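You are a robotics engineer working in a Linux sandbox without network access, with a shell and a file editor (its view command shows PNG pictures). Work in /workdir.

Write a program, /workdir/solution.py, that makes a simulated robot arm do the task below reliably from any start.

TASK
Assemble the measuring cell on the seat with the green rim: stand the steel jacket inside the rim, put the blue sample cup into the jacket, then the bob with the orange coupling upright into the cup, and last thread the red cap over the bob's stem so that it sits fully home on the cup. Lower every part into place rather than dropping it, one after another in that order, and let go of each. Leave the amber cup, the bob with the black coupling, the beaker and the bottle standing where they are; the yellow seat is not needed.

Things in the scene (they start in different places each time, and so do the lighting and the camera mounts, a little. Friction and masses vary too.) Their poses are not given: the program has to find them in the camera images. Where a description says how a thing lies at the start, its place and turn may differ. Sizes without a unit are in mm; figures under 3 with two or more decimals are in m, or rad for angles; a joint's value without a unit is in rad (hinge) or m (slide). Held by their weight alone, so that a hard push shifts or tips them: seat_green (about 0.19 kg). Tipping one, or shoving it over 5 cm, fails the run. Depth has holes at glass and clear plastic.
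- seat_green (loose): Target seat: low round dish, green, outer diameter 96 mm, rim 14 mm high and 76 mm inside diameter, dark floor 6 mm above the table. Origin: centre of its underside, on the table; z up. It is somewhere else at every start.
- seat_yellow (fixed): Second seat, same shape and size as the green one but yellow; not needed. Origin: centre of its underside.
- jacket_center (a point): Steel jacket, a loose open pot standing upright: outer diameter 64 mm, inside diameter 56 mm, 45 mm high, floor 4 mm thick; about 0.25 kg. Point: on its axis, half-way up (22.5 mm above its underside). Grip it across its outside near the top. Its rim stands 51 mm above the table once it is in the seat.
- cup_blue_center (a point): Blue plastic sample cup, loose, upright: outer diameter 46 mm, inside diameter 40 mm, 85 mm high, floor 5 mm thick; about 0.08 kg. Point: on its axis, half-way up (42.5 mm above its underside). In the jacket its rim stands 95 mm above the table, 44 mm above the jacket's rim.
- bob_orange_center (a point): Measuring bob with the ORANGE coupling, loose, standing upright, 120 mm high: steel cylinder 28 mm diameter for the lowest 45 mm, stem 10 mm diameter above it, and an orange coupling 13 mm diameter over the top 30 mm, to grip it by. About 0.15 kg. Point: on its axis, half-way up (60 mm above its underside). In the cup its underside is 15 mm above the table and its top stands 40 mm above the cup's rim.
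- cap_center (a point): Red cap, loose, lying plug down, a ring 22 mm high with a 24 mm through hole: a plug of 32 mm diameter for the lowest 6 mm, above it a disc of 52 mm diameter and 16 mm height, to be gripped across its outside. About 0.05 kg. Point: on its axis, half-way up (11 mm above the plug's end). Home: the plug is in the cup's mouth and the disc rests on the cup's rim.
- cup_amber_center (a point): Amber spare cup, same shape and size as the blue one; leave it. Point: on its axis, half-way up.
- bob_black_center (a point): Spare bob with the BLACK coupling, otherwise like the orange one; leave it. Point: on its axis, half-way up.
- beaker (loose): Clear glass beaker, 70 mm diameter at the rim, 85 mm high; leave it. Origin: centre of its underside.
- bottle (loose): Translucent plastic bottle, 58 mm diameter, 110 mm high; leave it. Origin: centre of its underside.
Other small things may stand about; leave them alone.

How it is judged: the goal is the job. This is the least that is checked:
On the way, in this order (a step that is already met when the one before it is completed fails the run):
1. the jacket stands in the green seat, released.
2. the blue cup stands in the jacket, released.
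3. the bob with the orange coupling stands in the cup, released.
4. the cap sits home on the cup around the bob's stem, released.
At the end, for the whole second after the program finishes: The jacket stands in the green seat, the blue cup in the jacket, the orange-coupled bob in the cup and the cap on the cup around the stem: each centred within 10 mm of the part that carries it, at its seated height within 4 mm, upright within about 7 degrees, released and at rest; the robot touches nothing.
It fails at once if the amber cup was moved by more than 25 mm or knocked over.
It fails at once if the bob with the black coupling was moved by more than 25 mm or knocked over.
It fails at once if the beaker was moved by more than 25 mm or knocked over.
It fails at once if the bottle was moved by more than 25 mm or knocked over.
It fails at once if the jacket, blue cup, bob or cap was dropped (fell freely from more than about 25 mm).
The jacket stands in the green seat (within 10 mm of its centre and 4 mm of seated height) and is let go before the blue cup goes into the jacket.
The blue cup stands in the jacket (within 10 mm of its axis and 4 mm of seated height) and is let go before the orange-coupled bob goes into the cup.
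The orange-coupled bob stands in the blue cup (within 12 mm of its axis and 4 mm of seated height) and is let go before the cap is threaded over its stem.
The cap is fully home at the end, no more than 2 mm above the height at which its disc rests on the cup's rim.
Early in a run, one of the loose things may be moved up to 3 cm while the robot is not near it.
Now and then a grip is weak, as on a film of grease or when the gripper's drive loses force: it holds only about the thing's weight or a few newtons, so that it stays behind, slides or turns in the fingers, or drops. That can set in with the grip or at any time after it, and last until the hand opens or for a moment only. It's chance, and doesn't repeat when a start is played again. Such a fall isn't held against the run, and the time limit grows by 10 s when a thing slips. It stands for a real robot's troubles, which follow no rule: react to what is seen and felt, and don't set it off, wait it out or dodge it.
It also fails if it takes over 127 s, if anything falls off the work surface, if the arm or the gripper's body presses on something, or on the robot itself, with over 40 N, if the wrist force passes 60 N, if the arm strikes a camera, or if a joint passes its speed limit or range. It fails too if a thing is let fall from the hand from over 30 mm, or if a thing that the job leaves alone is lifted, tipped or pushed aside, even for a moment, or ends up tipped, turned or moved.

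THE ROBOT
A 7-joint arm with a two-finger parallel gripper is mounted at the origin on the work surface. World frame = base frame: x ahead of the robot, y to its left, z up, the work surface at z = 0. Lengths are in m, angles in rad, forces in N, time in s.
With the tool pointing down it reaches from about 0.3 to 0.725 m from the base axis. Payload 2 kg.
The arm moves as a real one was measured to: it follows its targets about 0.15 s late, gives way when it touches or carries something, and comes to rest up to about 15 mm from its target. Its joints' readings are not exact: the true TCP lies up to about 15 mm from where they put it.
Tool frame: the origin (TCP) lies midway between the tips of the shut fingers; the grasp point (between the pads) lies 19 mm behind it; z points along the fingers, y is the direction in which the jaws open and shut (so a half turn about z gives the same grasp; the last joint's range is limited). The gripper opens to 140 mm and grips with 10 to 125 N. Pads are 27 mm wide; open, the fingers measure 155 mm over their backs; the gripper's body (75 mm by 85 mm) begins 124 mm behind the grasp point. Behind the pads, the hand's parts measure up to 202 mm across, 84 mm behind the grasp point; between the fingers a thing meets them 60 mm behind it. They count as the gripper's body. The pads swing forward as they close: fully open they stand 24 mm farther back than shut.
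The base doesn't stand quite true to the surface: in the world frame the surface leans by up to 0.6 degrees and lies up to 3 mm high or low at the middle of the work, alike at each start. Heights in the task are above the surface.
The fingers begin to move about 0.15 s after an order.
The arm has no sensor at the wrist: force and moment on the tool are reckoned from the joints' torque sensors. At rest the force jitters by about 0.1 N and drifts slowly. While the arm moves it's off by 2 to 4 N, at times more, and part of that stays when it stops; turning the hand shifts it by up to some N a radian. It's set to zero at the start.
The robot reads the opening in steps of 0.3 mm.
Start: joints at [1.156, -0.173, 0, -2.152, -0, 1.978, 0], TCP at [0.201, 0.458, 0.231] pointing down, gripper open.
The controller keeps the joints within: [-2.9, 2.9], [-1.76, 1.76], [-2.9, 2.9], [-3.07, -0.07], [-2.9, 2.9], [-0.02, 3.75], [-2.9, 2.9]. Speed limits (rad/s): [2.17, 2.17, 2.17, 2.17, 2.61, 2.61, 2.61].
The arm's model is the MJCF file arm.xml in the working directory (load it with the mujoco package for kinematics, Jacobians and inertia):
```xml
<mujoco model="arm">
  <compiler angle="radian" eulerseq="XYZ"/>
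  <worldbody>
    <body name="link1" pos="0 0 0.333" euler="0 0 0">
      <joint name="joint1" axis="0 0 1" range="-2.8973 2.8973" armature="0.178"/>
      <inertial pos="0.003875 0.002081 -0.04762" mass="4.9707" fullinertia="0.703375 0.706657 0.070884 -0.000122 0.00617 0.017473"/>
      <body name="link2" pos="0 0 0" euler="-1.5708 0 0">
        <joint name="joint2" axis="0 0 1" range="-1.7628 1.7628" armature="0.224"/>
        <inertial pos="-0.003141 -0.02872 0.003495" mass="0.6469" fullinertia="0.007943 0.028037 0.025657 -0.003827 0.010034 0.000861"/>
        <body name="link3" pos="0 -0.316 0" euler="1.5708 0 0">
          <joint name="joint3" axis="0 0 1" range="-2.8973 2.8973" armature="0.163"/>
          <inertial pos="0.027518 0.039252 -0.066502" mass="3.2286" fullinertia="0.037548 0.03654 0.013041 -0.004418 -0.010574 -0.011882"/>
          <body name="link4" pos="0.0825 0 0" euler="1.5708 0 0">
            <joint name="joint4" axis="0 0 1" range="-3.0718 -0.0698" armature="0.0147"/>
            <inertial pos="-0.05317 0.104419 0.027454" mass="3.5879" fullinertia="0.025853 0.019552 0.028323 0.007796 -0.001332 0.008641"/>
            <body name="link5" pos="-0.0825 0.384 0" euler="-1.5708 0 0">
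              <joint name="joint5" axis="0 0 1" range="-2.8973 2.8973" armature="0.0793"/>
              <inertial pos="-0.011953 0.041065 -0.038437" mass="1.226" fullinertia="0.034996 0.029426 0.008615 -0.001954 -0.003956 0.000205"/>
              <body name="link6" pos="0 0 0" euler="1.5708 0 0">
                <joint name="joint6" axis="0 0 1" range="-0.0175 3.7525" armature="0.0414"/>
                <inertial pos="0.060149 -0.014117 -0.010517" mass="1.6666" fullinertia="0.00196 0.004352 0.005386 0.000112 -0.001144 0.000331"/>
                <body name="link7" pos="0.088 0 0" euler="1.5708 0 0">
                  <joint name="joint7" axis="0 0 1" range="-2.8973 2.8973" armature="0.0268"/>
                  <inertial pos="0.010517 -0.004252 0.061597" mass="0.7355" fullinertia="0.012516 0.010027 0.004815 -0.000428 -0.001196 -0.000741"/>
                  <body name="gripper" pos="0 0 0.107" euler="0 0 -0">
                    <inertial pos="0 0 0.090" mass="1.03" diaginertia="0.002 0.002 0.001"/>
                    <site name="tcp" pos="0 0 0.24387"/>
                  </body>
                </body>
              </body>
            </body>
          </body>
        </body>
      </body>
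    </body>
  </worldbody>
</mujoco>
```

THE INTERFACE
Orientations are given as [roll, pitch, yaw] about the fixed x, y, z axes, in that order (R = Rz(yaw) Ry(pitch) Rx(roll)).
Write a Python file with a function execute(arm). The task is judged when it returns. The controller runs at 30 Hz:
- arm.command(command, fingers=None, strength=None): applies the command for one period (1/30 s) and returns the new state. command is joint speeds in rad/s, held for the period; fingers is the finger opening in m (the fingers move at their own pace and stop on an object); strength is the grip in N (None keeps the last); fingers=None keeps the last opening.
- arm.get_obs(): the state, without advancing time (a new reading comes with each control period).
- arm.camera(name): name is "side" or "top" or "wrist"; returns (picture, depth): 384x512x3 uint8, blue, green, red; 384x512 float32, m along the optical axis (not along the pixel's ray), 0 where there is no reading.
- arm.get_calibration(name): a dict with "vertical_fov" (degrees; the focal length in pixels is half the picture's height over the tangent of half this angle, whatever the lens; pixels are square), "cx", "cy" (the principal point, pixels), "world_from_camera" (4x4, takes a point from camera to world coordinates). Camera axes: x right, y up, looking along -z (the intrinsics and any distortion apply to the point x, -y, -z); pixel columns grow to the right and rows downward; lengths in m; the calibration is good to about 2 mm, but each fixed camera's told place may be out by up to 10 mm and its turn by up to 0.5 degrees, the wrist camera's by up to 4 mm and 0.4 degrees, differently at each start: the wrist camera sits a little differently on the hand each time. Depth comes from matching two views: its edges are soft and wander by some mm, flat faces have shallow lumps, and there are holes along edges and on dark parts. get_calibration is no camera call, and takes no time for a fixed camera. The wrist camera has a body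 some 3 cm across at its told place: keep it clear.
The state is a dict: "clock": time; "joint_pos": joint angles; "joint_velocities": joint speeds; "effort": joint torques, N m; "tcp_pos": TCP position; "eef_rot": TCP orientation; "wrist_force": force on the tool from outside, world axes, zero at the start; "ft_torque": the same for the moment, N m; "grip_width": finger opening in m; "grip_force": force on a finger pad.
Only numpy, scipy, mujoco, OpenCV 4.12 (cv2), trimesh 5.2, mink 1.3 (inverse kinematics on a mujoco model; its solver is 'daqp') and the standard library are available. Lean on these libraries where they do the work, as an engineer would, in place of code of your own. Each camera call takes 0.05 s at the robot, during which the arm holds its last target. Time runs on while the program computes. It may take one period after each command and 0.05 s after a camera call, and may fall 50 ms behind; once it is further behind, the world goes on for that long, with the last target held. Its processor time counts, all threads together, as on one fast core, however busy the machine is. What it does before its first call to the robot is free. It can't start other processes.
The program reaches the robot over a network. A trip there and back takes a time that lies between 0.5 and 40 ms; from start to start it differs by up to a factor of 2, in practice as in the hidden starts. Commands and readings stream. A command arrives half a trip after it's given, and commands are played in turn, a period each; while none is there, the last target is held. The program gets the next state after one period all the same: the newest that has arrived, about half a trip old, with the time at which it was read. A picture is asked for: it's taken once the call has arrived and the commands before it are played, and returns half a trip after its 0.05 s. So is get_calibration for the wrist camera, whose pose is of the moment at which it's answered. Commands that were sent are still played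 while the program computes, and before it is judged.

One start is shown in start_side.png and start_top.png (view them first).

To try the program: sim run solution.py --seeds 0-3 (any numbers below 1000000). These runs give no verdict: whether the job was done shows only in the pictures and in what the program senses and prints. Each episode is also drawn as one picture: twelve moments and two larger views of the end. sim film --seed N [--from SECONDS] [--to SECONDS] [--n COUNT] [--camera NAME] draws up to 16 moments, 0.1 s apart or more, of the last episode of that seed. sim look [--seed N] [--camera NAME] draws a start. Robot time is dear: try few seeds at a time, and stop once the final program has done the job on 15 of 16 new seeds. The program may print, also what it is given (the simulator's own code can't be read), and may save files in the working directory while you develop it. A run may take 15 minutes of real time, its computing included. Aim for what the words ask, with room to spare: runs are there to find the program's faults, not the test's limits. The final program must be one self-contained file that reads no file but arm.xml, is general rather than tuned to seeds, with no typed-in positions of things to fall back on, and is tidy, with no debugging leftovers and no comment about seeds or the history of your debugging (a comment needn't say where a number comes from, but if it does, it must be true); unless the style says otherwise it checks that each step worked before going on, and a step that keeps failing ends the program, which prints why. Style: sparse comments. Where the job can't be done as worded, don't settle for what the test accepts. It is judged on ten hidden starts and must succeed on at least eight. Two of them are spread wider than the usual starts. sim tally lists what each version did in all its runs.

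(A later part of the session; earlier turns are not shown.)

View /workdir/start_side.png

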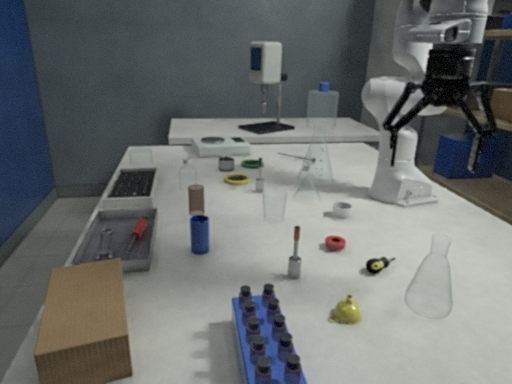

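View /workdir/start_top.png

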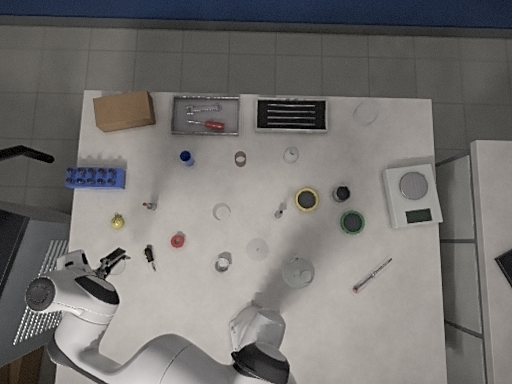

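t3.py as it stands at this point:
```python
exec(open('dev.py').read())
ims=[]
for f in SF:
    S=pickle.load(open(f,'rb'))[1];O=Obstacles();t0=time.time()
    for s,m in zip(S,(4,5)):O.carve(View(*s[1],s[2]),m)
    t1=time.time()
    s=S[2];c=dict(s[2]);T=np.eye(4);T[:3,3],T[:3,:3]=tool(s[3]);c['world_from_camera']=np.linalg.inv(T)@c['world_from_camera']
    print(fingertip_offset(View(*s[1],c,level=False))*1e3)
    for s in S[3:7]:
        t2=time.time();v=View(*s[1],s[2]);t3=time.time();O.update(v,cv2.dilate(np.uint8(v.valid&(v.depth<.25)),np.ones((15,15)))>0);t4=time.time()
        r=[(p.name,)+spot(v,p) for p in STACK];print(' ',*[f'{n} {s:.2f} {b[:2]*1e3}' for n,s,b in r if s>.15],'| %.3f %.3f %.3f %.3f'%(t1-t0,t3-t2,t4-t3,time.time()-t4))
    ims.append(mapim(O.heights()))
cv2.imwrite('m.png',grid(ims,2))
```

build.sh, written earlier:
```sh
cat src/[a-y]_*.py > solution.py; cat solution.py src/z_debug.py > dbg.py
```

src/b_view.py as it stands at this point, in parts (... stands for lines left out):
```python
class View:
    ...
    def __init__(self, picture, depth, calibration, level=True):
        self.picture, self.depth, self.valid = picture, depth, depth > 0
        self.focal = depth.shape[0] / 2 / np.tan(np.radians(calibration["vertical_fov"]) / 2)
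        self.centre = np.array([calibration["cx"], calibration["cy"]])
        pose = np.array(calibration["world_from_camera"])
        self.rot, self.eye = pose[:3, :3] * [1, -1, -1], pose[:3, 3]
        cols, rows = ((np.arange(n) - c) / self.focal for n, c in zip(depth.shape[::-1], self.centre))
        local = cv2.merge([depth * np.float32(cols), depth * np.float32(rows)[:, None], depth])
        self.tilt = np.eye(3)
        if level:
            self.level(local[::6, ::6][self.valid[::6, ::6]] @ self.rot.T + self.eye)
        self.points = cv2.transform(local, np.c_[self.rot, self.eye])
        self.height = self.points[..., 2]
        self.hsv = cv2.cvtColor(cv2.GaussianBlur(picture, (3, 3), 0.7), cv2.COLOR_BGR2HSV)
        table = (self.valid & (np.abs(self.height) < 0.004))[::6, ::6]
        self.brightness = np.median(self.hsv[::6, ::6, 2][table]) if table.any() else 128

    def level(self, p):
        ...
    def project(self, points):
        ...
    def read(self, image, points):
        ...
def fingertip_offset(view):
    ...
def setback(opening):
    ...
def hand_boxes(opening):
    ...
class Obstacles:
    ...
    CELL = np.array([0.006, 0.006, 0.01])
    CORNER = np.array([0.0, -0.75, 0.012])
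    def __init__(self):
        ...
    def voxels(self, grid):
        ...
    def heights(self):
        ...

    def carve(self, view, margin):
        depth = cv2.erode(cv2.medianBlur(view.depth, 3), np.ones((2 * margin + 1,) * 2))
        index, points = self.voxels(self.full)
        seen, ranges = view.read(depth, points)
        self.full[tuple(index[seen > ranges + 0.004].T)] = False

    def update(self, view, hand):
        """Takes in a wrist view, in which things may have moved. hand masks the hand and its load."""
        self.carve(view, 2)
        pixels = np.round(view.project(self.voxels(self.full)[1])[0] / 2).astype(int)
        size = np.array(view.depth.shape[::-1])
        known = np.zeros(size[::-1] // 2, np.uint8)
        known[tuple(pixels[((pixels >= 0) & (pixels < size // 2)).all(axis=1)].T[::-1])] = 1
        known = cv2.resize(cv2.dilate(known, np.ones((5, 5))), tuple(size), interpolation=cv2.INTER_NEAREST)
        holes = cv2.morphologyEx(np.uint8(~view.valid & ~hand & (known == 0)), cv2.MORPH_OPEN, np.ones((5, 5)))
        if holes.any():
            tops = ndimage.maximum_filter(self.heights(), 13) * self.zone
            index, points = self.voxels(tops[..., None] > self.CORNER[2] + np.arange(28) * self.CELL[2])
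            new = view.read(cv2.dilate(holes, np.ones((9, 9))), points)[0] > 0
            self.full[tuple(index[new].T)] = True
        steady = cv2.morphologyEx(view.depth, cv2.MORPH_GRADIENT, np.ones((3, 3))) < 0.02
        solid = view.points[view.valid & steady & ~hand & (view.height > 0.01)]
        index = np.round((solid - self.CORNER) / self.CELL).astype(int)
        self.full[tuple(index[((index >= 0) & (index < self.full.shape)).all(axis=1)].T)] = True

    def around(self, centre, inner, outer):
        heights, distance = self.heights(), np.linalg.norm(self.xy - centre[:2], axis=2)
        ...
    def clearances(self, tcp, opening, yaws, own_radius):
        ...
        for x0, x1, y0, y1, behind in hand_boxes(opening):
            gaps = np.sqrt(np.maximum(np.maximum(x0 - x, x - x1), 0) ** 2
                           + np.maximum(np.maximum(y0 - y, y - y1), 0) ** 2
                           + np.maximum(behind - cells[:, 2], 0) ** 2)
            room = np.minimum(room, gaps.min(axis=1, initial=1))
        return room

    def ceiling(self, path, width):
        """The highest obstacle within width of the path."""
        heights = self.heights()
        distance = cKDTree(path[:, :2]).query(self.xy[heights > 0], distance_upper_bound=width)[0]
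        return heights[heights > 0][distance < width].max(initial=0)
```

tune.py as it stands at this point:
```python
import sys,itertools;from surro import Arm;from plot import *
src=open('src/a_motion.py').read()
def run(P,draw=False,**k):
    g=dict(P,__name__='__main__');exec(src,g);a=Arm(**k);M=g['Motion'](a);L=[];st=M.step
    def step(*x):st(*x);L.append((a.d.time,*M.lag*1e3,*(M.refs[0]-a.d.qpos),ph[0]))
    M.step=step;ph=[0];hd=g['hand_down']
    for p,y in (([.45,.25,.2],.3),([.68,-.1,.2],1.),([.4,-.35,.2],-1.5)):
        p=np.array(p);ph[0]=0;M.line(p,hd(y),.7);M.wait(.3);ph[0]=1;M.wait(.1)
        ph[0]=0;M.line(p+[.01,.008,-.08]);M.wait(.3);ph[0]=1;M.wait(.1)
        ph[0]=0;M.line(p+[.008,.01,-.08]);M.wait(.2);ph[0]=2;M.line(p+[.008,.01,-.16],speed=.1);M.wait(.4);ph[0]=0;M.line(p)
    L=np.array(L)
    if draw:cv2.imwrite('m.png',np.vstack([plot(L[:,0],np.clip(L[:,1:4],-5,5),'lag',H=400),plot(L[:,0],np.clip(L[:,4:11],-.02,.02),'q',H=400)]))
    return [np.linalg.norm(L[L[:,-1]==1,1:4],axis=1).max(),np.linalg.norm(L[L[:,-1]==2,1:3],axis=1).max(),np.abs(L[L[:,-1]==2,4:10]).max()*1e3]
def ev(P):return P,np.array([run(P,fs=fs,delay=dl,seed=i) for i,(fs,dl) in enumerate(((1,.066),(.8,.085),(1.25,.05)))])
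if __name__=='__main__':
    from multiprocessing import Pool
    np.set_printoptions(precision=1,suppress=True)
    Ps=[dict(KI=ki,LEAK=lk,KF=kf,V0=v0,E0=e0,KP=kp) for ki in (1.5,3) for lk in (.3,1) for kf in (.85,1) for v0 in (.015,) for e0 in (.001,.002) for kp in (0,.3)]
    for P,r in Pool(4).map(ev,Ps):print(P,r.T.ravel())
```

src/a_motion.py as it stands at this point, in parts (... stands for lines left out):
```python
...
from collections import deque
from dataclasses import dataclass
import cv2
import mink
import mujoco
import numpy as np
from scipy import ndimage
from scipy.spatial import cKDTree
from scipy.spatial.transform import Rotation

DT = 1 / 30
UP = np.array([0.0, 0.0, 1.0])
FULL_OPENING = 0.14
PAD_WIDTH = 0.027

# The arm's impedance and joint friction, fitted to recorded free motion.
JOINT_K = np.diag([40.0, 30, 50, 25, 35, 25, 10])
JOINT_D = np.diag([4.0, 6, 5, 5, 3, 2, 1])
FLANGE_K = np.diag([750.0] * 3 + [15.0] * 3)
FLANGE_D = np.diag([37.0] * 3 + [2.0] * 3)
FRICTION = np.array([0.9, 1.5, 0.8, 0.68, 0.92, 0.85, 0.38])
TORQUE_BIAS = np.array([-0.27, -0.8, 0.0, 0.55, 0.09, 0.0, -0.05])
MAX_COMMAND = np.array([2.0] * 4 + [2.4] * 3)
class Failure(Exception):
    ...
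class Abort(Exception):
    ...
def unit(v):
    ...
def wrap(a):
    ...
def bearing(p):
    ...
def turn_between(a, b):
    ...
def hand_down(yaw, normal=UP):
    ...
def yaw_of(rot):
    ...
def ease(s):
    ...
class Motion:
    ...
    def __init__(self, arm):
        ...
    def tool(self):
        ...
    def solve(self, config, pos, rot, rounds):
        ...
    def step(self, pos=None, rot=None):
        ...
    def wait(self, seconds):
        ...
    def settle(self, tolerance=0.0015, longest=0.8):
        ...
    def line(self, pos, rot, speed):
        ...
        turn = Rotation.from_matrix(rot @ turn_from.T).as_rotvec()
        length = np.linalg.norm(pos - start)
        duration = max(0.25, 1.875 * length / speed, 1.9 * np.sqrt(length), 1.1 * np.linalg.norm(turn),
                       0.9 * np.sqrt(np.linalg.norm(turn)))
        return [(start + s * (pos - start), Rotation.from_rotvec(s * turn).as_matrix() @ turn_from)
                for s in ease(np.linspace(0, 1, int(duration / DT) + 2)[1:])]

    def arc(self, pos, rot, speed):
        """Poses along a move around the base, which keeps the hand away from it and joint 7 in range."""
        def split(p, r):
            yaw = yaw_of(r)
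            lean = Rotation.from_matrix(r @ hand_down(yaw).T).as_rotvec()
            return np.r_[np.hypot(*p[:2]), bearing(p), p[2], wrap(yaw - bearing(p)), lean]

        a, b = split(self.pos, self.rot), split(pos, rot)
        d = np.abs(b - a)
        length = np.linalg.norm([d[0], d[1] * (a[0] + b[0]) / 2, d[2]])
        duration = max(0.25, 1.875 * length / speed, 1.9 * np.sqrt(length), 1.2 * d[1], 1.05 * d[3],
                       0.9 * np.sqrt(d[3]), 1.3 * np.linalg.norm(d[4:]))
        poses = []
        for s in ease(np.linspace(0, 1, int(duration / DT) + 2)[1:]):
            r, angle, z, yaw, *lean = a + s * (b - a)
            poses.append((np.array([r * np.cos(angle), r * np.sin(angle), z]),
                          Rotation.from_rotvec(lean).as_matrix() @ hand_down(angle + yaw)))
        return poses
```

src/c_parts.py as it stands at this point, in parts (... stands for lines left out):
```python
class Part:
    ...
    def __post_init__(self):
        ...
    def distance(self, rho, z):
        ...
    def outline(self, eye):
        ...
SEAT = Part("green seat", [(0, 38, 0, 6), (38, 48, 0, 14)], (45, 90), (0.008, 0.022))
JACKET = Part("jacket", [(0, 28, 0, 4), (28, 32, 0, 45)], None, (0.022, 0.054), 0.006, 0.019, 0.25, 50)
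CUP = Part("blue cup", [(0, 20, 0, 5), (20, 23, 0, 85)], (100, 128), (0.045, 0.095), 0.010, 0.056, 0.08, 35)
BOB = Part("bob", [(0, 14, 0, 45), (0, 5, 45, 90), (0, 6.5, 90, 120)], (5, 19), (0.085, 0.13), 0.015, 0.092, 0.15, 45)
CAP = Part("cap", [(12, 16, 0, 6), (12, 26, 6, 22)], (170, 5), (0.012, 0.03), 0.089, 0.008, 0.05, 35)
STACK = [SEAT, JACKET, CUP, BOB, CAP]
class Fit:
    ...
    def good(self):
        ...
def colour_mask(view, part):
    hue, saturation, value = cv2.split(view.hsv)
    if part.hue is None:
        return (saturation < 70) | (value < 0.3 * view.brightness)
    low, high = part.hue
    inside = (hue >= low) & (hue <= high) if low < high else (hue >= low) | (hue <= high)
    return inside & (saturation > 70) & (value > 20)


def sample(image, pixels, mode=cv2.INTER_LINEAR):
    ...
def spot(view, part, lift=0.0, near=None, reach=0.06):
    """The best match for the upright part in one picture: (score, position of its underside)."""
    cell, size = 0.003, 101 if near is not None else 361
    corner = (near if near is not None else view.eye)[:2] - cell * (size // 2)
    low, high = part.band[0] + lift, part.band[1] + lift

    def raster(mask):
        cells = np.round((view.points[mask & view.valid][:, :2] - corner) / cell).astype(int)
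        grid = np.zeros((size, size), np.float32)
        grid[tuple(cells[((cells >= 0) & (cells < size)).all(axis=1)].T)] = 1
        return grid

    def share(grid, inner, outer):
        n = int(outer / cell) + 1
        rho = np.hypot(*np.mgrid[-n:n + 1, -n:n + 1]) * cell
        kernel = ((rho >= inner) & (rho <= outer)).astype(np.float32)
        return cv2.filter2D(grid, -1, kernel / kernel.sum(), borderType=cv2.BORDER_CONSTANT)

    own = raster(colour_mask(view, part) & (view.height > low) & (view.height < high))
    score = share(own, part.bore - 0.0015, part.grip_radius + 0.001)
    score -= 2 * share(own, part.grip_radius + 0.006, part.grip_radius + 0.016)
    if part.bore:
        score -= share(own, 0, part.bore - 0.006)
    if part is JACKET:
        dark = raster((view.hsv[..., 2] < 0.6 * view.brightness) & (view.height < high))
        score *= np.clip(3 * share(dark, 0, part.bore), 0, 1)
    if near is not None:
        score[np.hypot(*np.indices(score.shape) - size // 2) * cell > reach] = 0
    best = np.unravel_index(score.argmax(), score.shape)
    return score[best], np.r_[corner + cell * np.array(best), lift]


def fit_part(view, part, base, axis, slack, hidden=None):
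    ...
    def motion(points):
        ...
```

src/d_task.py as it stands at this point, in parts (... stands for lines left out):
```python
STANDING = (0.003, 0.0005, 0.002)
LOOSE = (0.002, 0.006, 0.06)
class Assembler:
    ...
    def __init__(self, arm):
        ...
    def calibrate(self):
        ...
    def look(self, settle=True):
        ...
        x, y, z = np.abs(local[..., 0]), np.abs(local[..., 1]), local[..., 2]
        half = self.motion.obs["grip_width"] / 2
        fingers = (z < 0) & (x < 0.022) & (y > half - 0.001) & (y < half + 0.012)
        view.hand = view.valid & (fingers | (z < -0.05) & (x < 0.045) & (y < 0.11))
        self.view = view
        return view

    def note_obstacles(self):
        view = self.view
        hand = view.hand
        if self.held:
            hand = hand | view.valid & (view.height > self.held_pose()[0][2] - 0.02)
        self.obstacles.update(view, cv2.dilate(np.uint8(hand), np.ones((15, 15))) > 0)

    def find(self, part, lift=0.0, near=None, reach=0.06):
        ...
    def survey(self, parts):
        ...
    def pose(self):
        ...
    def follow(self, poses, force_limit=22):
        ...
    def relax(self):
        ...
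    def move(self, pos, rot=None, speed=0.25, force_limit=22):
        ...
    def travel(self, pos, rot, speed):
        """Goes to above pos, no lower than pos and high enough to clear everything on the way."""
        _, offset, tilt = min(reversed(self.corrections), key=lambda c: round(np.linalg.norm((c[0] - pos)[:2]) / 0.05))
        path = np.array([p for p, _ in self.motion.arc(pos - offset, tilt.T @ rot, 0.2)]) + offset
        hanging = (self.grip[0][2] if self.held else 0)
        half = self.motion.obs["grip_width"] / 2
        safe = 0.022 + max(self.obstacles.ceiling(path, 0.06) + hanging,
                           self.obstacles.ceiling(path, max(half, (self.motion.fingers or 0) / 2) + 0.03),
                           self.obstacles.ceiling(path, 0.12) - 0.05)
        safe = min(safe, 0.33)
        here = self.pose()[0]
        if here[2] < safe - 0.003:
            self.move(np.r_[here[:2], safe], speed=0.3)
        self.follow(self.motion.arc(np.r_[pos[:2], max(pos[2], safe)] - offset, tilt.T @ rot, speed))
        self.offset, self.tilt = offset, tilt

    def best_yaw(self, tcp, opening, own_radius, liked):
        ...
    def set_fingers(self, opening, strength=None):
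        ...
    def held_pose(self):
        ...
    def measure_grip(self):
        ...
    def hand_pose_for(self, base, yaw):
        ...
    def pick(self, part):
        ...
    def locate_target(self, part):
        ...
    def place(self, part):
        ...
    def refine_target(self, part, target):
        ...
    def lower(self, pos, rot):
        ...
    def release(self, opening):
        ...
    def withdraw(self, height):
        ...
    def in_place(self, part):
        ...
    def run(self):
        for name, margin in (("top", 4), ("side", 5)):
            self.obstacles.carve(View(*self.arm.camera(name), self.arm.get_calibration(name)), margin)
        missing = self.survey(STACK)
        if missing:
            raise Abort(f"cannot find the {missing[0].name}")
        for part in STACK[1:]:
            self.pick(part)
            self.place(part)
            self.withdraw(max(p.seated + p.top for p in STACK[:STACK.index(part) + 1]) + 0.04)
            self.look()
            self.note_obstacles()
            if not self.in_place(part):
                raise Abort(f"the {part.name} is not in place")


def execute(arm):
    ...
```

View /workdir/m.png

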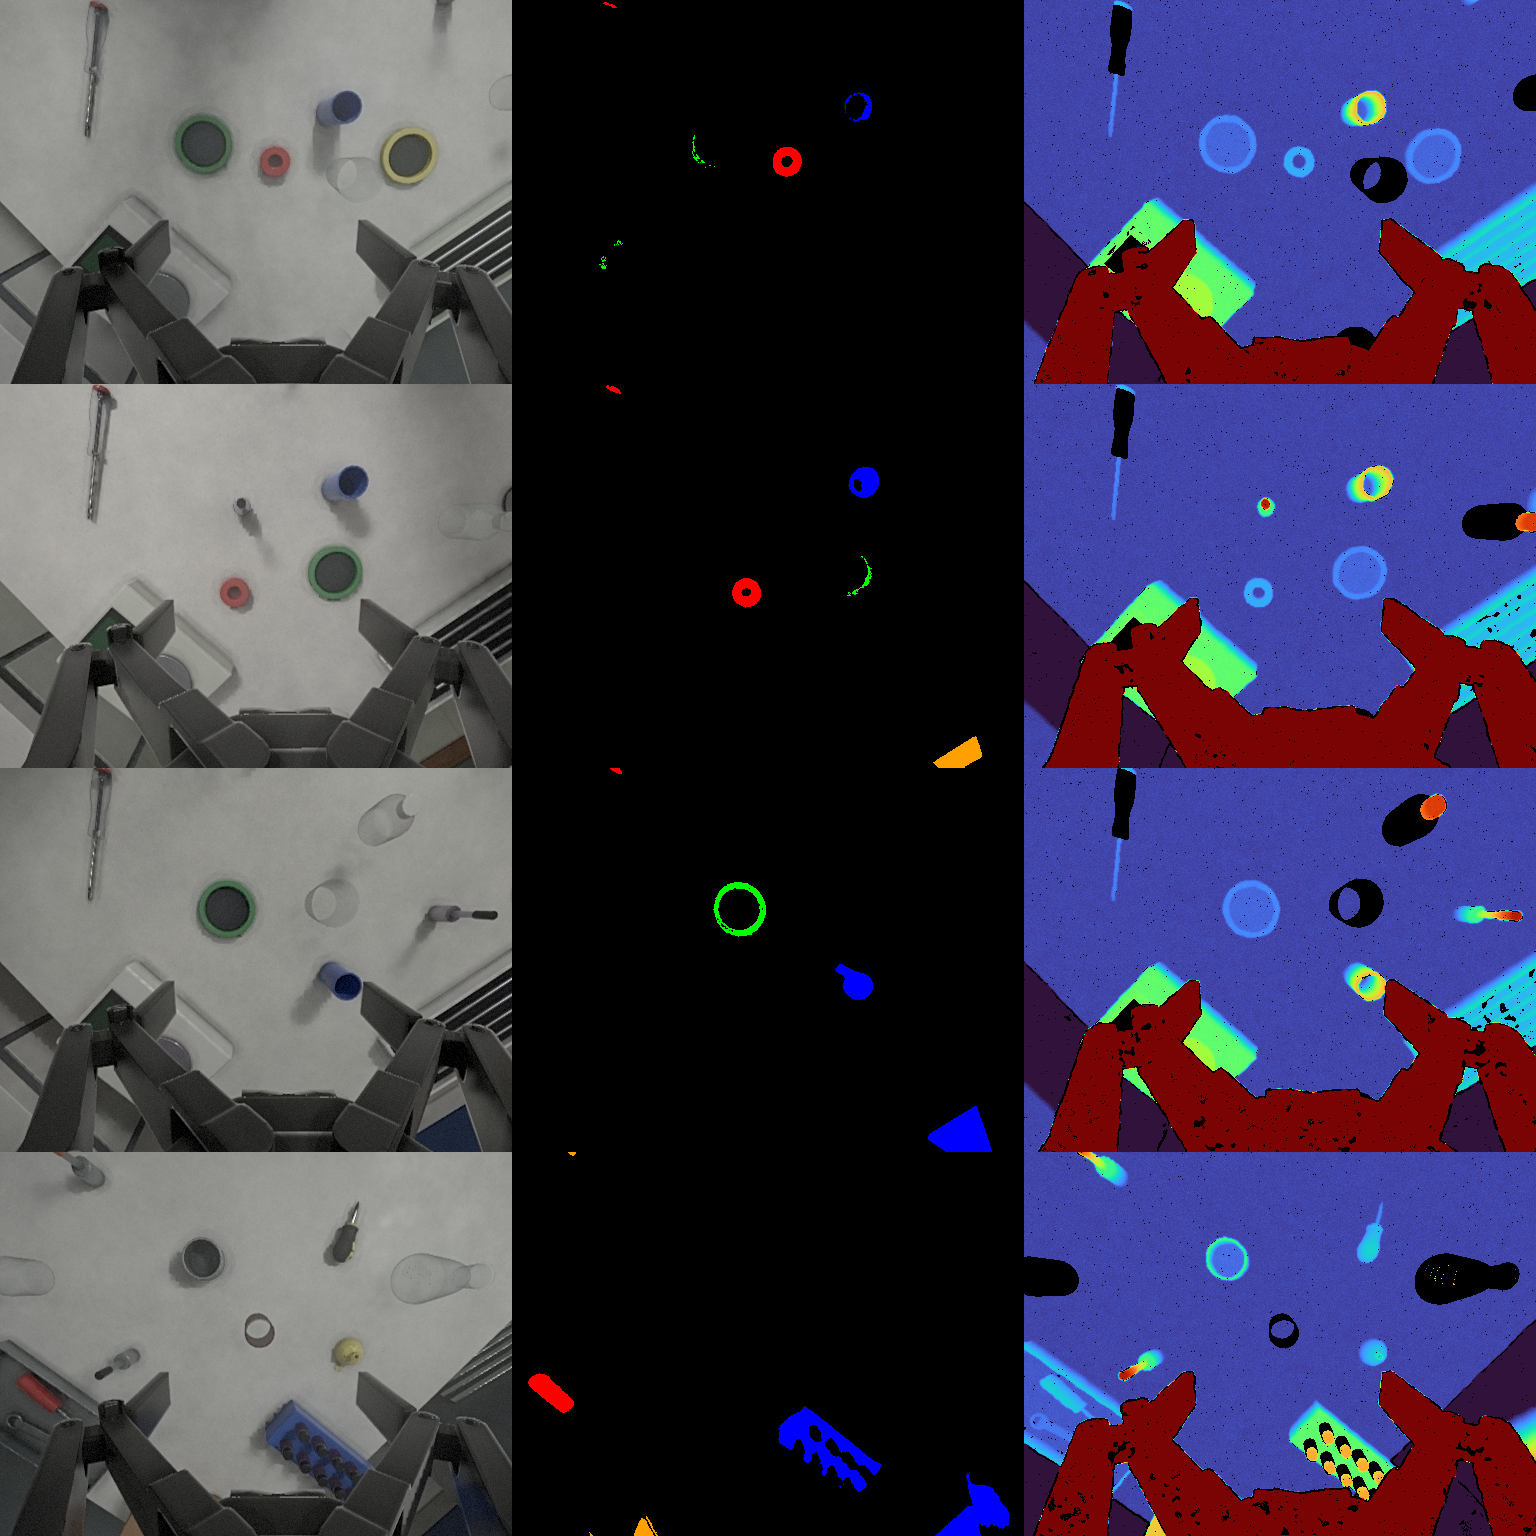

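```bash
cd /workdir; python - <<'E'
def rep(f,a,b):
    s=open(f).read();assert s.count(a)==1,(f,a,s.count(a));open(f,'w').write(s.replace(a,b))
f='src/b_view.py'
rep(f,'''        self.hsv = cv2.cvtColor(cv2.GaussianBlur(picture, (3, 3), 0.7), cv2.COLOR_BGR2HSV)
        table = (self.valid & (np.abs(self.height) < 0.004))[::6, ::6]
        self.brightness = np.median(self.hsv[::6, ::6, 2][table]) if table.any() else 128
''','''        table = picture[::6, ::6][(self.valid & (np.abs(self.height) < 0.004))[::6, ::6]]
        gain = TABLE_GREY / np.median(table, axis=0) if level else np.ones(3)
        self.picture = cv2.transform(picture, np.diag(gain))
        self.hsv = cv2.cvtColor(cv2.GaussianBlur(self.picture, (3, 3), 0.7), cv2.COLOR_BGR2HSV)
''')
rep(f,"self.picture, self.depth, self.valid = picture, depth, depth > 0","self.depth, self.valid = depth, depth > 0")
rep(f,'''    def update(self''','''    def drop_floaters(self):
        labels, count = ndimage.label(self.full)
        grounded = np.zeros(count + 1, bool)
        grounded[labels[..., :12]] = True
        self.full &= grounded[labels]

    def update(self''')
rep(f,'''.all(axis=1)].T)] = True

    def around''','''.all(axis=1)].T)] = True
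        self.drop_floaters()

    def around''')
rep(f,'''    def ceiling(self, path, width):
        """The highest obstacle within width of the path."""
        heights = self.heights()
        distance = cKDTree(path[:, :2]).query(self.xy[heights > 0], distance_upper_bound=width)[0]
        return heights[heights > 0][distance < width].max(initial=0)
''','''    def ceilings(self, paths, shape):
        """For each path, the TCP height that clears the obstacles. shape has rows of radius and drop below the TCP."""
        heights = self.heights()
        xy, heights = self.xy[heights > 0], heights[heights > 0]
        distances = [cKDTree(path).query(xy, distance_upper_bound=0.15)[0] for path in paths]
        return [max(heights[distance < radius].max(initial=0) + drop for radius, drop in shape) for distance in distances]
''')
rep('src/a_motion.py',"PAD_WIDTH = 0.027\n","PAD_WIDTH = 0.027\nTABLE_GREY = 150\n")
rep('src/a_motion.py',"def arc(self, pos, rot, speed):","def arc(self, pos, rot, speed, bulge=0.0):")
rep('src/a_motion.py',"np.linalg.norm([d[0], d[1]","np.linalg.norm([d[0] + 2 * abs(bulge), d[1]")
rep('src/a_motion.py',"""a + s * (b - a)
""","""a + s * (b - a)
            r += bulge * np.sin(np.pi * s)
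""")
f='src/c_parts.py'
rep(f,"(value < 0.3 * view.brightness)","(value < 0.3 * TABLE_GREY)")
rep(f,"< 0.6 * view.brightness","< 0.7 * TABLE_GREY")
rep(f,"(saturation > 70) & (value > 20)","(saturation > 32) & (value > 20)")
f='src/d_task.py'
s=open(f).read();a=s.index("        path = np.array([p for p, _ in");b=s.index("        here = self.pose()[0]\n        if here[2] < safe")
s=s[:a]+'''        start, s = self.pose()[0], np.linspace(0, 1, 50)
        angles = bearing(start) + s * (bearing(pos) - bearing(start))
        radii = np.interp(s, [0, 1], [np.hypot(*start[:2]), np.hypot(*pos[:2])])
        bulges = [b for b in (0, 0.06, 0.12, 0.18, -0.06)
                  if b == 0 or abs(b) < 0.3 * np.ptp(angles) and 0.4 < radii.mean() + b < 0.68]
        paths = [(radii + b * np.sin(np.pi * s))[:, None] * np.c_[np.cos(angles), np.sin(angles)] for b in bulges]
        half = max(self.motion.obs["grip_width"], self.motion.fingers or 0) / 2
        shape = [(half + 0.03, 0), (half + 0.055, -0.05), (0.135, -0.19)]
        if self.held:
            shape.append((self.held.radius + 0.025, self.grip[0][2]))
        ceilings = np.maximum(np.array(self.obstacles.ceilings(paths, shape)) + 0.02, pos[2])
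        best = np.argmin(ceilings + 0.1 * np.abs(bulges))
        safe = min(ceilings[best], 0.33)
'''+s[b:]
s=s.replace("np.r_[pos[:2], max(pos[2], safe)] - offset, tilt.T @ rot, speed))","np.r_[pos[:2], safe] - offset, tilt.T @ rot, speed, bulges[best]))")
s=s.replace('''        for name, margin in (("top", 4), ("side", 5)):
            self.obstacles.carve(View(*self.arm.camera(name), self.arm.get_calibration(name)), margin)
        missing = self.survey(STACK)
''','''        self.look_from_outside()
        self.obstacles.carve(self.look(), 2)
        missing = self.survey(STACK)
        self.look_from_outside()
''')
s=s.replace('''    def note_obstacles''','''    def look_from_outside(self):
        for name, margin in (("top", 4), ("side", 5)):
            self.obstacles.carve(View(*self.arm.camera(name), self.arm.get_calibration(name)), margin)
        self.obstacles.drop_floaters()

    def note_obstacles''')
open(f,'w').write(s)
E
cat > rep.py <<'E'
def rep(f,a,b):
    f='src/'+f;s=open(f).read();assert s.count(a)==1,(f,a,s.count(a));open(f,'w').write(s.replace(a,b))
def cut(f,a,b,new):
    f='src/'+f;s=open(f).read();i=s.index(a);j=s.index(b,i) if b else len(s);open(f,'w').write(s[:i]+new+s[j:])
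E
sh build.sh; python t3.py && sim run dbg.py --seeds 0; cat $(ls -t data/r*.txt|head -1)
```

```text
[ 2.6  4.3 -3.6]
  jacket 0.87 [437.8 261.7] bob 0.43 [449.8  54.7] | 0.184 0.004 0.029 0.070
  jacket 0.87 [436.8 261.5] blue cup 0.60 [ 484.8 -197.5] bob 0.90 [448.8  51.5] | 0.184 0.003 0.023 0.069
  green seat 0.94 [ 395.3 -399.7] jacket 0.65 [428.3 239.3] blue cup 0.92 [ 482.3 -198.7] bob 0.84 [446.3  47.3] cap 0.96 [ 491.3 -321.7] | 0.184 0.004 0.052 0.066
  green seat 0.91 [ 394.6 -400.7] blue cup 0.85 [ 481.6 -199.7] cap 0.92 [ 490.6 -322.7] | 0.184 0.004 0.026 0.068
[ 3.9  1.1 -2.2]
  jacket 0.19 [584.8 552.7] bob 0.80 [680.8 210.7] cap 0.90 [536.8 138.7] | 0.097 0.003 0.023 0.062
  jacket 0.17 [796.8 330.5] bob 0.85 [682.8 210.5] cap 0.93 [538.8 138.5] | 0.097 0.003 0.021 0.065
  green seat 0.81 [ 389.3 -453.7] jacket 0.80 [ 533.3 -330.7] blue cup 0.70 [ 458.3 -342.7] bob 0.84 [683.3 206.3] cap 0.95 [539.3 137.3] | 0.097 0.004 0.045 0.066
  green seat 0.93 [ 388.6 -457.7] jacket 0.96 [ 535.6 -331.7] blue cup 0.91 [ 457.6 -343.7] | 0.097 0.003 0.044 0.072
[ 1.   1.6 -3.5]
  blue cup 0.85 [470.8 333.7] bob 0.20 [833.8 462.7] cap 0.95 [494.8 165.7] | 0.098 0.003 0.026 0.064
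  jacket 0.91 [505.8 -68.5] blue cup 0.76 [472.8 333.5] bob 0.92 [ 580.8 -155.5] cap 0.93 [493.8 165.5] | 0.098 0.004 0.024 0.071
  green seat 0.68 [ 323.3 -276.7] jacket 0.90 [485.3 -66.7] bob 0.76 [ 578.3 -156.7] cap 0.95 [497.3 164.3] | 0.098 0.004 0.047 0.069
  green seat 0.92 [ 322.6 -274.7] jacket 0.79 [487.6 -67.7] bob 0.95 [ 580.6 -154.7] | 0.098 0.004 0.022 0.069
[-0.1  1.6 -0.4]
  jacket 0.41 [701.8  51.7] bob 0.95 [398.8 183.7] | 0.103 0.004 0.025 0.068
  green seat 0.54 [ 595.8 -263.5] jacket 0.57 [700.8  48.5] blue cup 0.68 [ 478.8 -182.5] bob 0.89 [397.8 186.5] | 0.103 0.004 0.026 0.066
  green seat 0.89 [ 596.3 -264.7] jacket 0.62 [692.3  65.3] blue cup 0.89 [ 476.3 -183.7] cap 0.92 [ 512.3 -426.7] | 0.103 0.004 0.048 0.082
  green seat 0.92 [ 595.6 -265.7] jacket 0.19 [ 478.6 -175.7] blue cup 0.90 [ 475.6 -184.7] cap 0.94 [ 511.6 -427.7] | 0.103 0.004 0.025 0.080
[-2.   0.7 -1.8]
  jacket 0.93 [329.8 333.7] bob 0.74 [560.8 378.7] cap 0.91 [692.8  81.7] | 0.163 0.004 0.029 0.075
  jacket 0.81 [331.8 333.5] bob 0.82 [562.8 378.5] cap 0.95 [694.8  81.5] | 0.163 0.004 0.027 0.072
  green seat 0.96 [ 413.3 -366.7] blue cup 0.59 [ 617.3 -288.7] cap 0.80 [695.3  80.3] | 0.163 0.004 0.073 0.072
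  green seat 0.90 [ 415.6 -367.7] blue cup 0.64 [ 619.6 -289.7] | 0.163 0.004 0.027 0.070
seed 0: ran (53.48 s, 1.3 s of it while the program computed)
  peaks (forces smoothed over 0.04 s; joint_speed as a share of its limit): {'wrist_N': 10.14, 'joint_speed': 0.77}
  printed:
    Stopped: the cap stopped 46 mm above its place.
    id 9195 t 52.06
    19.28    in_place jacket True [-0.4  1.6]
    30.86    in_place blue cup True [-0.1  1.2]
    43.08    in_place bob True [-0.6  0.4]
    52.06 !! place the cap stopped 46 mm above its place
seed 0 drawn, picture: /workdir/pics/film_9_0.png
1 run
0.42 survey 
1.67      fit 4 jacket [363.5 231.9   2.6] d [-0.3 -0.9  2.6] ax [-0. -0.] e0.93 v0.82 s1.00
3.05      fit 5 jacket [364.7 230.5   1.2] d [0.6 0.6 1.2] ax [-0.  0.] e1.00 v0.89 s1.00
3.05      fit 5 bob [ 467.4 -164.2   -0. ] d [ 1.4  1.9 -0. ] ax [-0. -0.] e0.92 v0.97 s1.00
3.05      fit 5 cap [ 550.6 -136.     0.1] d [0.5 0.1 0.1] ax [0. 0.] e1.00 v1.00 s1.00
4.35      fit 6 green seat [ 526.8 -375.6    0.3] d [ 0.5 -1.   0.3] ax [0. 0.] e1.00 v1.00 s1.00
4.35      fit 6 blue cup [ 364.5 -265.5    0.1] d [0.3 1.2 0.1] ax [-0. -0.] e0.99 v0.89 s1.00
4.35      fit 6 bob [ 468.1 -165.4   -0.1] d [-1.1 -0.7 -0.1] ax [0. 0.] e0.94 v0.53 s1.00
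4.35      fit 6 cap [ 551.9 -137.8   -0.1] d [-1.4 -0.1 -0.1] ax [-0. -0.] e1.00 v0.96 s1.00
5.67      fit 7 green seat [ 526.9 -377.3    0.4] d [-0.8  0.9  0.4] ax [-0.  0.] e1.00 v1.00 s1.00
5.67      fit 7 blue cup [ 364.8 -266.9    0. ] d [-0.8  0.2  0. ] ax [-0.  0.] e0.96 v0.74 s1.00
5.67      fit 7 bob [ 468.9 -166.6   -0.1] d [ 1.2  1.5 -0.1] ax [-0. -0.] e0.89 v0.92 s1.00
5.67      fit 7 cap [ 552.  -139.1   -0.3] d [ 0.3 -0.9 -0.3] ax [0. 0.] e1.00 v0.98 s1.00
5.67 pick jacket
5.67    yaw 0.0 room 33
7.83    travelled [363.5 231.9 149. ]
8.0      fit 10 jacket [365.2 231.5   1.1] d [-1.3 -0.4  1.1] ax [-0. -0.] e0.92 v0.83 s1.00
8.0    yaw 0.0 room 31
8.78      fit 11 jacket [365.3 231.4   0.4] d [ 0.2 -0.1  0.4] ax [0. 0.] e0.91 v0.91 s1.00
10.68      fit 12 jacket [366.6 231.1  13.9] d [ 0.2  0.1 -1.1] ax [-0.4 -0.5] e0.85 v0.82 s1.00
10.68    grip [ 0.2  0.1 16.5] [-0.5  0.3] w 62.6 f 51.5 held at [366.6 231.1  13.9]
10.68 place jacket
10.68    yaw 0.0 room 78
14.49    travelled [ 555.3 -397.5  155.5]
14.62      fit 13 jacket [ 554.5 -397.6  137.8] d [-0.5 -0.3 -0.4] ax [1.  0.2] e0.83 v0.82 s1.00
14.62    grip [-0.   0.6 17. ] [ 0.2 -0.4] w 62.6 f 51.5 held at [ 554.5 -397.6  137.8]
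14.62      fit 13 green seat [ 527.6 -378.3    0.4] d [ 0.8 -1.   0.4] ax [-0. -0.] e1.00 v0.77 s1.00
14.62    yaw 0.0 room 89
15.97      fit 14 jacket [ 528.5 -378.8   43.7] d [0.5 0.2 0.1] ax [-0.7 -0.1] e0.87 v0.82 s1.00
15.97    grip [ 0.2  0.2 16.8] [-0.2  0.2] w 62.6 f 51.5 held at [ 528.5 -378.8   43.7]
15.97      fit 14 green seat [ 529.2 -380.     0.2] d [ 1.6 -1.8 -0.1] ax [-0.  0.] e0.96 v0.52 s1.00
16.55      fit 15 jacket [ 528.8 -379.7   26.9] d [-0.  -0.1  0.1] ax [-0.   0.1] e0.84 v0.84 s1.00
16.55    grip [ 0.3  0.3 16.8] [-0.3  0.1] w 62.6 f 51.5 held at [ 528.8 -379.7   26.9]
16.55      fit 15 green seat [ 529.5 -380.2    0.2] d [ 0.3 -0.2 -0.2] ax [-0.  0.] e0.99 v0.49 s1.00
16.55 lower  
18.1    lowered short 0.4 lag [-0.6 -0.3 -4.3]
18.1 release 
19.28      fit 17 jacket [ 529.  -378.9    6.3] d [-0.5  1.3  0.3] ax [ 0. -0.] e0.91 v0.90 s1.00
19.28      fit 17 jacket [ 529.  -378.5    7.7] d [0.1 0.3 1.3] ax [-0.3 -0.4] e0.92 v0.90 s1.00
19.28    in_place jacket True [-0.4  1.6]
19.28 pick blue cup
19.28    yaw 0.0 room 40
20.68    travelled [ 364.8 -266.9  135. ]
21.08      fit 18 blue cup [ 366.4 -269.2    0. ] d [-1.5  0.7  0. ] ax [-0. -0.] e0.98 v0.84 s1.00
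21.08    yaw 0.0 room 61
21.75      fit 19 blue cup [ 366.6 -269.5   -0.1] d [ 0.3 -0.3 -0.1] ax [-0. -0.] e0.99 v0.84 s1.00
23.7      fit 20 blue cup [ 367.1 -270.8   13.5] d [ 0.1 -0.5 -0.9] ax [-0.   0.2] e0.97 v0.72 s1.00
23.7    grip [ 0.4  0.4 55.4] [-0.  -0.1] w 44.8 f 34.9 held at [ 367.1 -270.8   13.5]
23.7 place blue cup
23.7    yaw 0.0 room 100
25.32    travelled [ 557.4 -398.4  164.4]
25.58      fit 21 blue cup [ 557.1 -399.7  107.9] d [ 0.1 -0.1 -0.2] ax [0.1 0.1] e0.95 v0.74 s1.00
25.58    grip [ 0.5  0.4 55.6] [-0.1 -0. ] w 44.8 f 34.9 held at [ 557.1 -399.7  107.9]
25.58      fit 21 jacket [ 527.9 -378.1    7.8] d [-1.1  0.5  1.8] ax [ 0. -0.] e0.94 v0.67 s1.00
25.58    yaw 0.0 room 100
26.97      fit 22 blue cup [ 529.5 -378.7   81.2] d [0.1 0.2 0.1] ax [-0.2 -0. ] e0.99 v0.77 s1.00
26.97    grip [ 0.4  0.2 55.5] [-0.   0.1] w 44.8 f 34.9 held at [ 529.5 -378.7   81.2]
26.97      fit 22 jacket [ 528.9 -378.6    8.5] d [ 1.  -0.6  0.7] ax [ 0. -0.] e1.00 v0.50 s1.00
27.52      fit 23 blue cup [ 528.5 -378.2   63.2] d [-0.2 -0.2 -0.1] ax [0.1 0. ] e0.99 v0.74 s1.00
27.52    grip [ 0.4  0.4 55.6] [ 0.  -0.1] w 44.8 f 34.9 held at [ 528.5 -378.2   63.2]
27.52      fit 23 jacket [ 529.1 -378.8    7.9] d [ 0.2 -0.2  0.1] ax [-0. -0.] e1.00 v0.47 s1.00
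27.52 lower  
29.64    lowered short -0.1 lag [-0.6 -0.4 -4.3]
29.64 release 
30.86      fit 25 blue cup [ 529.1 -378.     9.9] d [-0.   0.8 -0.1] ax [ 0. -0.] e0.98 v0.75 s1.00
30.86      fit 25 blue cup [ 529.  -377.6    9.9] d [-0.1  0.4  0. ] ax [ 0.1 -0.3] e0.99 v0.75 s1.00
30.86    in_place blue cup True [-0.1  1.2]
30.86 pick bob
30.86    yaw 0.0 room 71
32.23    travelled [ 468.1 -165.4  169.9]
32.57      fit 26 bob [ 470.1 -167.4    0.1] d [-1.   1.   0.1] ax [-0.  0.] e0.92 v0.78 s1.00
32.57    yaw 0.0 room 70
33.15      fit 27 bob [ 470.4 -167.6    0.1] d [ 0.3 -0.2  0.1] ax [-0.1 -0. ] e0.96 v0.84 s1.00
35.0      fit 28 bob [ 471.6 -169.    14.1] d [ 0.5 -0.7 -0.4] ax [-0.3  0.3] e0.97 v0.53 s1.00
35.0    grip [ 0.8  0.5 92.5] [-0.3 -0.1] w 10.4 f 45.7 held at [ 471.6 -169.    14.1]
35.0 place bob
35.0    yaw 0.0 room 100
36.95    travelled [ 557.4 -397.5  241.5]
37.22      fit 29 bob [ 557.8 -398.   148.7] d [0.2 0.1 0.1] ax [-0.2 -0.2] e0.97 v0.55 s1.00
37.22    grip [ 0.8  0.3 92.4] [-0.4  0.1] w 10.4 f 45.6 held at [ 557.8 -398.   148.7]
37.22      fit 29 blue cup [ 525.5 -374.6   10.1] d [-3.5  3.   0.1] ax [0. 0.] e0.94 v0.79 s1.00
37.22    yaw 0.0 room 100
38.29      fit 30 bob [ 524.5 -373.7  124.8] d [-0.3 -0.  -0.1] ax [ 0.3 -0. ] e0.97 v0.56 s1.00
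38.29    grip [ 0.6  0.5 92.5] [-0.1 -0.1] w 10.4 f 45.6 held at [ 524.5 -373.7  124.8]
38.29      fit 30 blue cup [ 528.6 -377.1   10.2] d [ 3.1 -2.4  0.1] ax [ 0. -0.] e1.00 v0.46 s1.00
38.77      fit 31 bob [ 527.9 -376.7  107.3] d [ 0.1  0.1 -0. ] ax [0.1 0.1] e1.00 v0.53 s1.00
38.77    grip [ 0.5  0.4 92.5] [-0.2 -0.1] w 10.4 f 45.6 held at [ 527.9 -376.7  107.3]
38.77      fit 31 blue cup [ 528.8 -377.8   10.2] d [ 0.2 -0.7  0.1] ax [ 0. -0.] e1.00 v0.45 s1.00
39.23 lower  
41.86    lowered short 0.4 lag [-0.8 -0.1 -4.4]
41.86 release 
43.08      fit 33 bob [ 528.2 -377.3   15.1] d [2.4 0.4 0.1] ax [0. 0.] e0.87 v0.61 s1.00
43.08      fit 33 bob [ 528.2 -377.4   15.1] d [-0.  -0.1  0. ] ax [0.  0.1] e0.90 v0.60 s1.00
43.08    in_place bob True [-0.6  0.4]
43.08 pick cap
43.08    yaw 0.0 room 86
44.09    travelled [ 550.6 -136.   159. ]
44.23      fit 34 cap [ 553.3 -138.8   -0.1] d [-0.2  0.2 -0.1] ax [-0. -0.] e1.00 v0.96 s1.00
44.23    yaw 0.0 room 83
45.21      fit 35 cap [ 553.8 -139.6   -0.1] d [ 0.5 -0.8 -0.1] ax [ 0. -0.] e0.98 v0.98 s1.00
46.9      fit 36 cap [ 554.6 -140.5   13.9] d [ 0.2 -0.4 -0.2] ax [0.3 0.1] e0.95 v0.79 s1.00
46.9    grip [0.3 0.3 6.1] [ 0.4 -0.1] w 49.6 f 35.0 held at [ 554.6 -140.5   13.9]
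46.9 place cap
46.9    yaw 0.0 room 100
49.05    travelled [ 556.6 -397.3  176.1]
49.22      fit 37 cap [ 555.7 -398.7  170. ] d [-0.7 -0.3 -0.1] ax [0.3 0.3] e0.95 v0.79 s0.99
49.22    grip [-0.1  0.9  6.2] [ 0.4 -0.5] w 49.6 f 35.0 held at [ 555.7 -398.7  170. ]
49.22      fit 37 blue cup [ 522.3 -375.6   10.1] d [-6.5  2.1  0.1] ax [-0.  0.] e0.89 v0.68 s0.83
49.22      fit 37 bob [ 528.8 -377.3   15.1] d [0.5 0.1 0.1] ax [-0.  0.] e0.99 v0.72 s1.00
49.22    yaw 0.0 room 100
50.29      fit 38 cap [ 523.5 -376.1  147.9] d [-0.1  0.   0. ] ax [-0.4 -0.1] e0.96 v0.79 s1.00
50.29    grip [-0.3  1.   6.2] [ 0.1 -0. ] w 49.6 f 35.0 held at [ 523.5 -376.1  147.9]
50.29      fit 38 blue cup [ 518.7 -373.3    9.7] d [-3.6  2.4 -0.4] ax [-0.1  0. ] e1.00 v0.50 s0.52
50.74 lower  
51.64    lowered short 45.9 lag [-1.2  0.3 -8.1]
51.64      fit 39 cap [ 521.8 -373.1  134.8] d [0.7 0.3 0. ] ax [-0.1  0.7] e0.97 v0.81 s1.00
51.64    grip [0.2 0.3 6.2] [-0.3 -0.5] w 49.6 f 35.2 held at [ 521.8 -373.1  134.8]
52.06 !! place the cap stopped 46 mm above its place
```

```bash
cd /workdir; cat > show.py <<'E'
exec(open('dev.py').read())
D=pickle.load(open(f'data/r{sys.argv[1]}.pkl','rb'));ns=[int(a) for a in sys.argv[2:]];ims=[]
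for n,name,b,a,sl,f in D['fits']:
    if n in ns:
        v=rv(D,n);F=Fit(*[f[k] for k in('base','axis','edges','seen','surface')]);ims.append(draw(v,PART[name],F,S=3.5,half=56,txt=f'{n} {name}'))
full=[cv2.resize(x,(392,392)) for n in ns[-3:] for x in (rv(D,n).picture,hm(rv(D,n),.25))]
cv2.imwrite('m.png',grid(ims+full,5))
E
python show.py 9195 21 29 30 37 38
```

View /workdir/m.png

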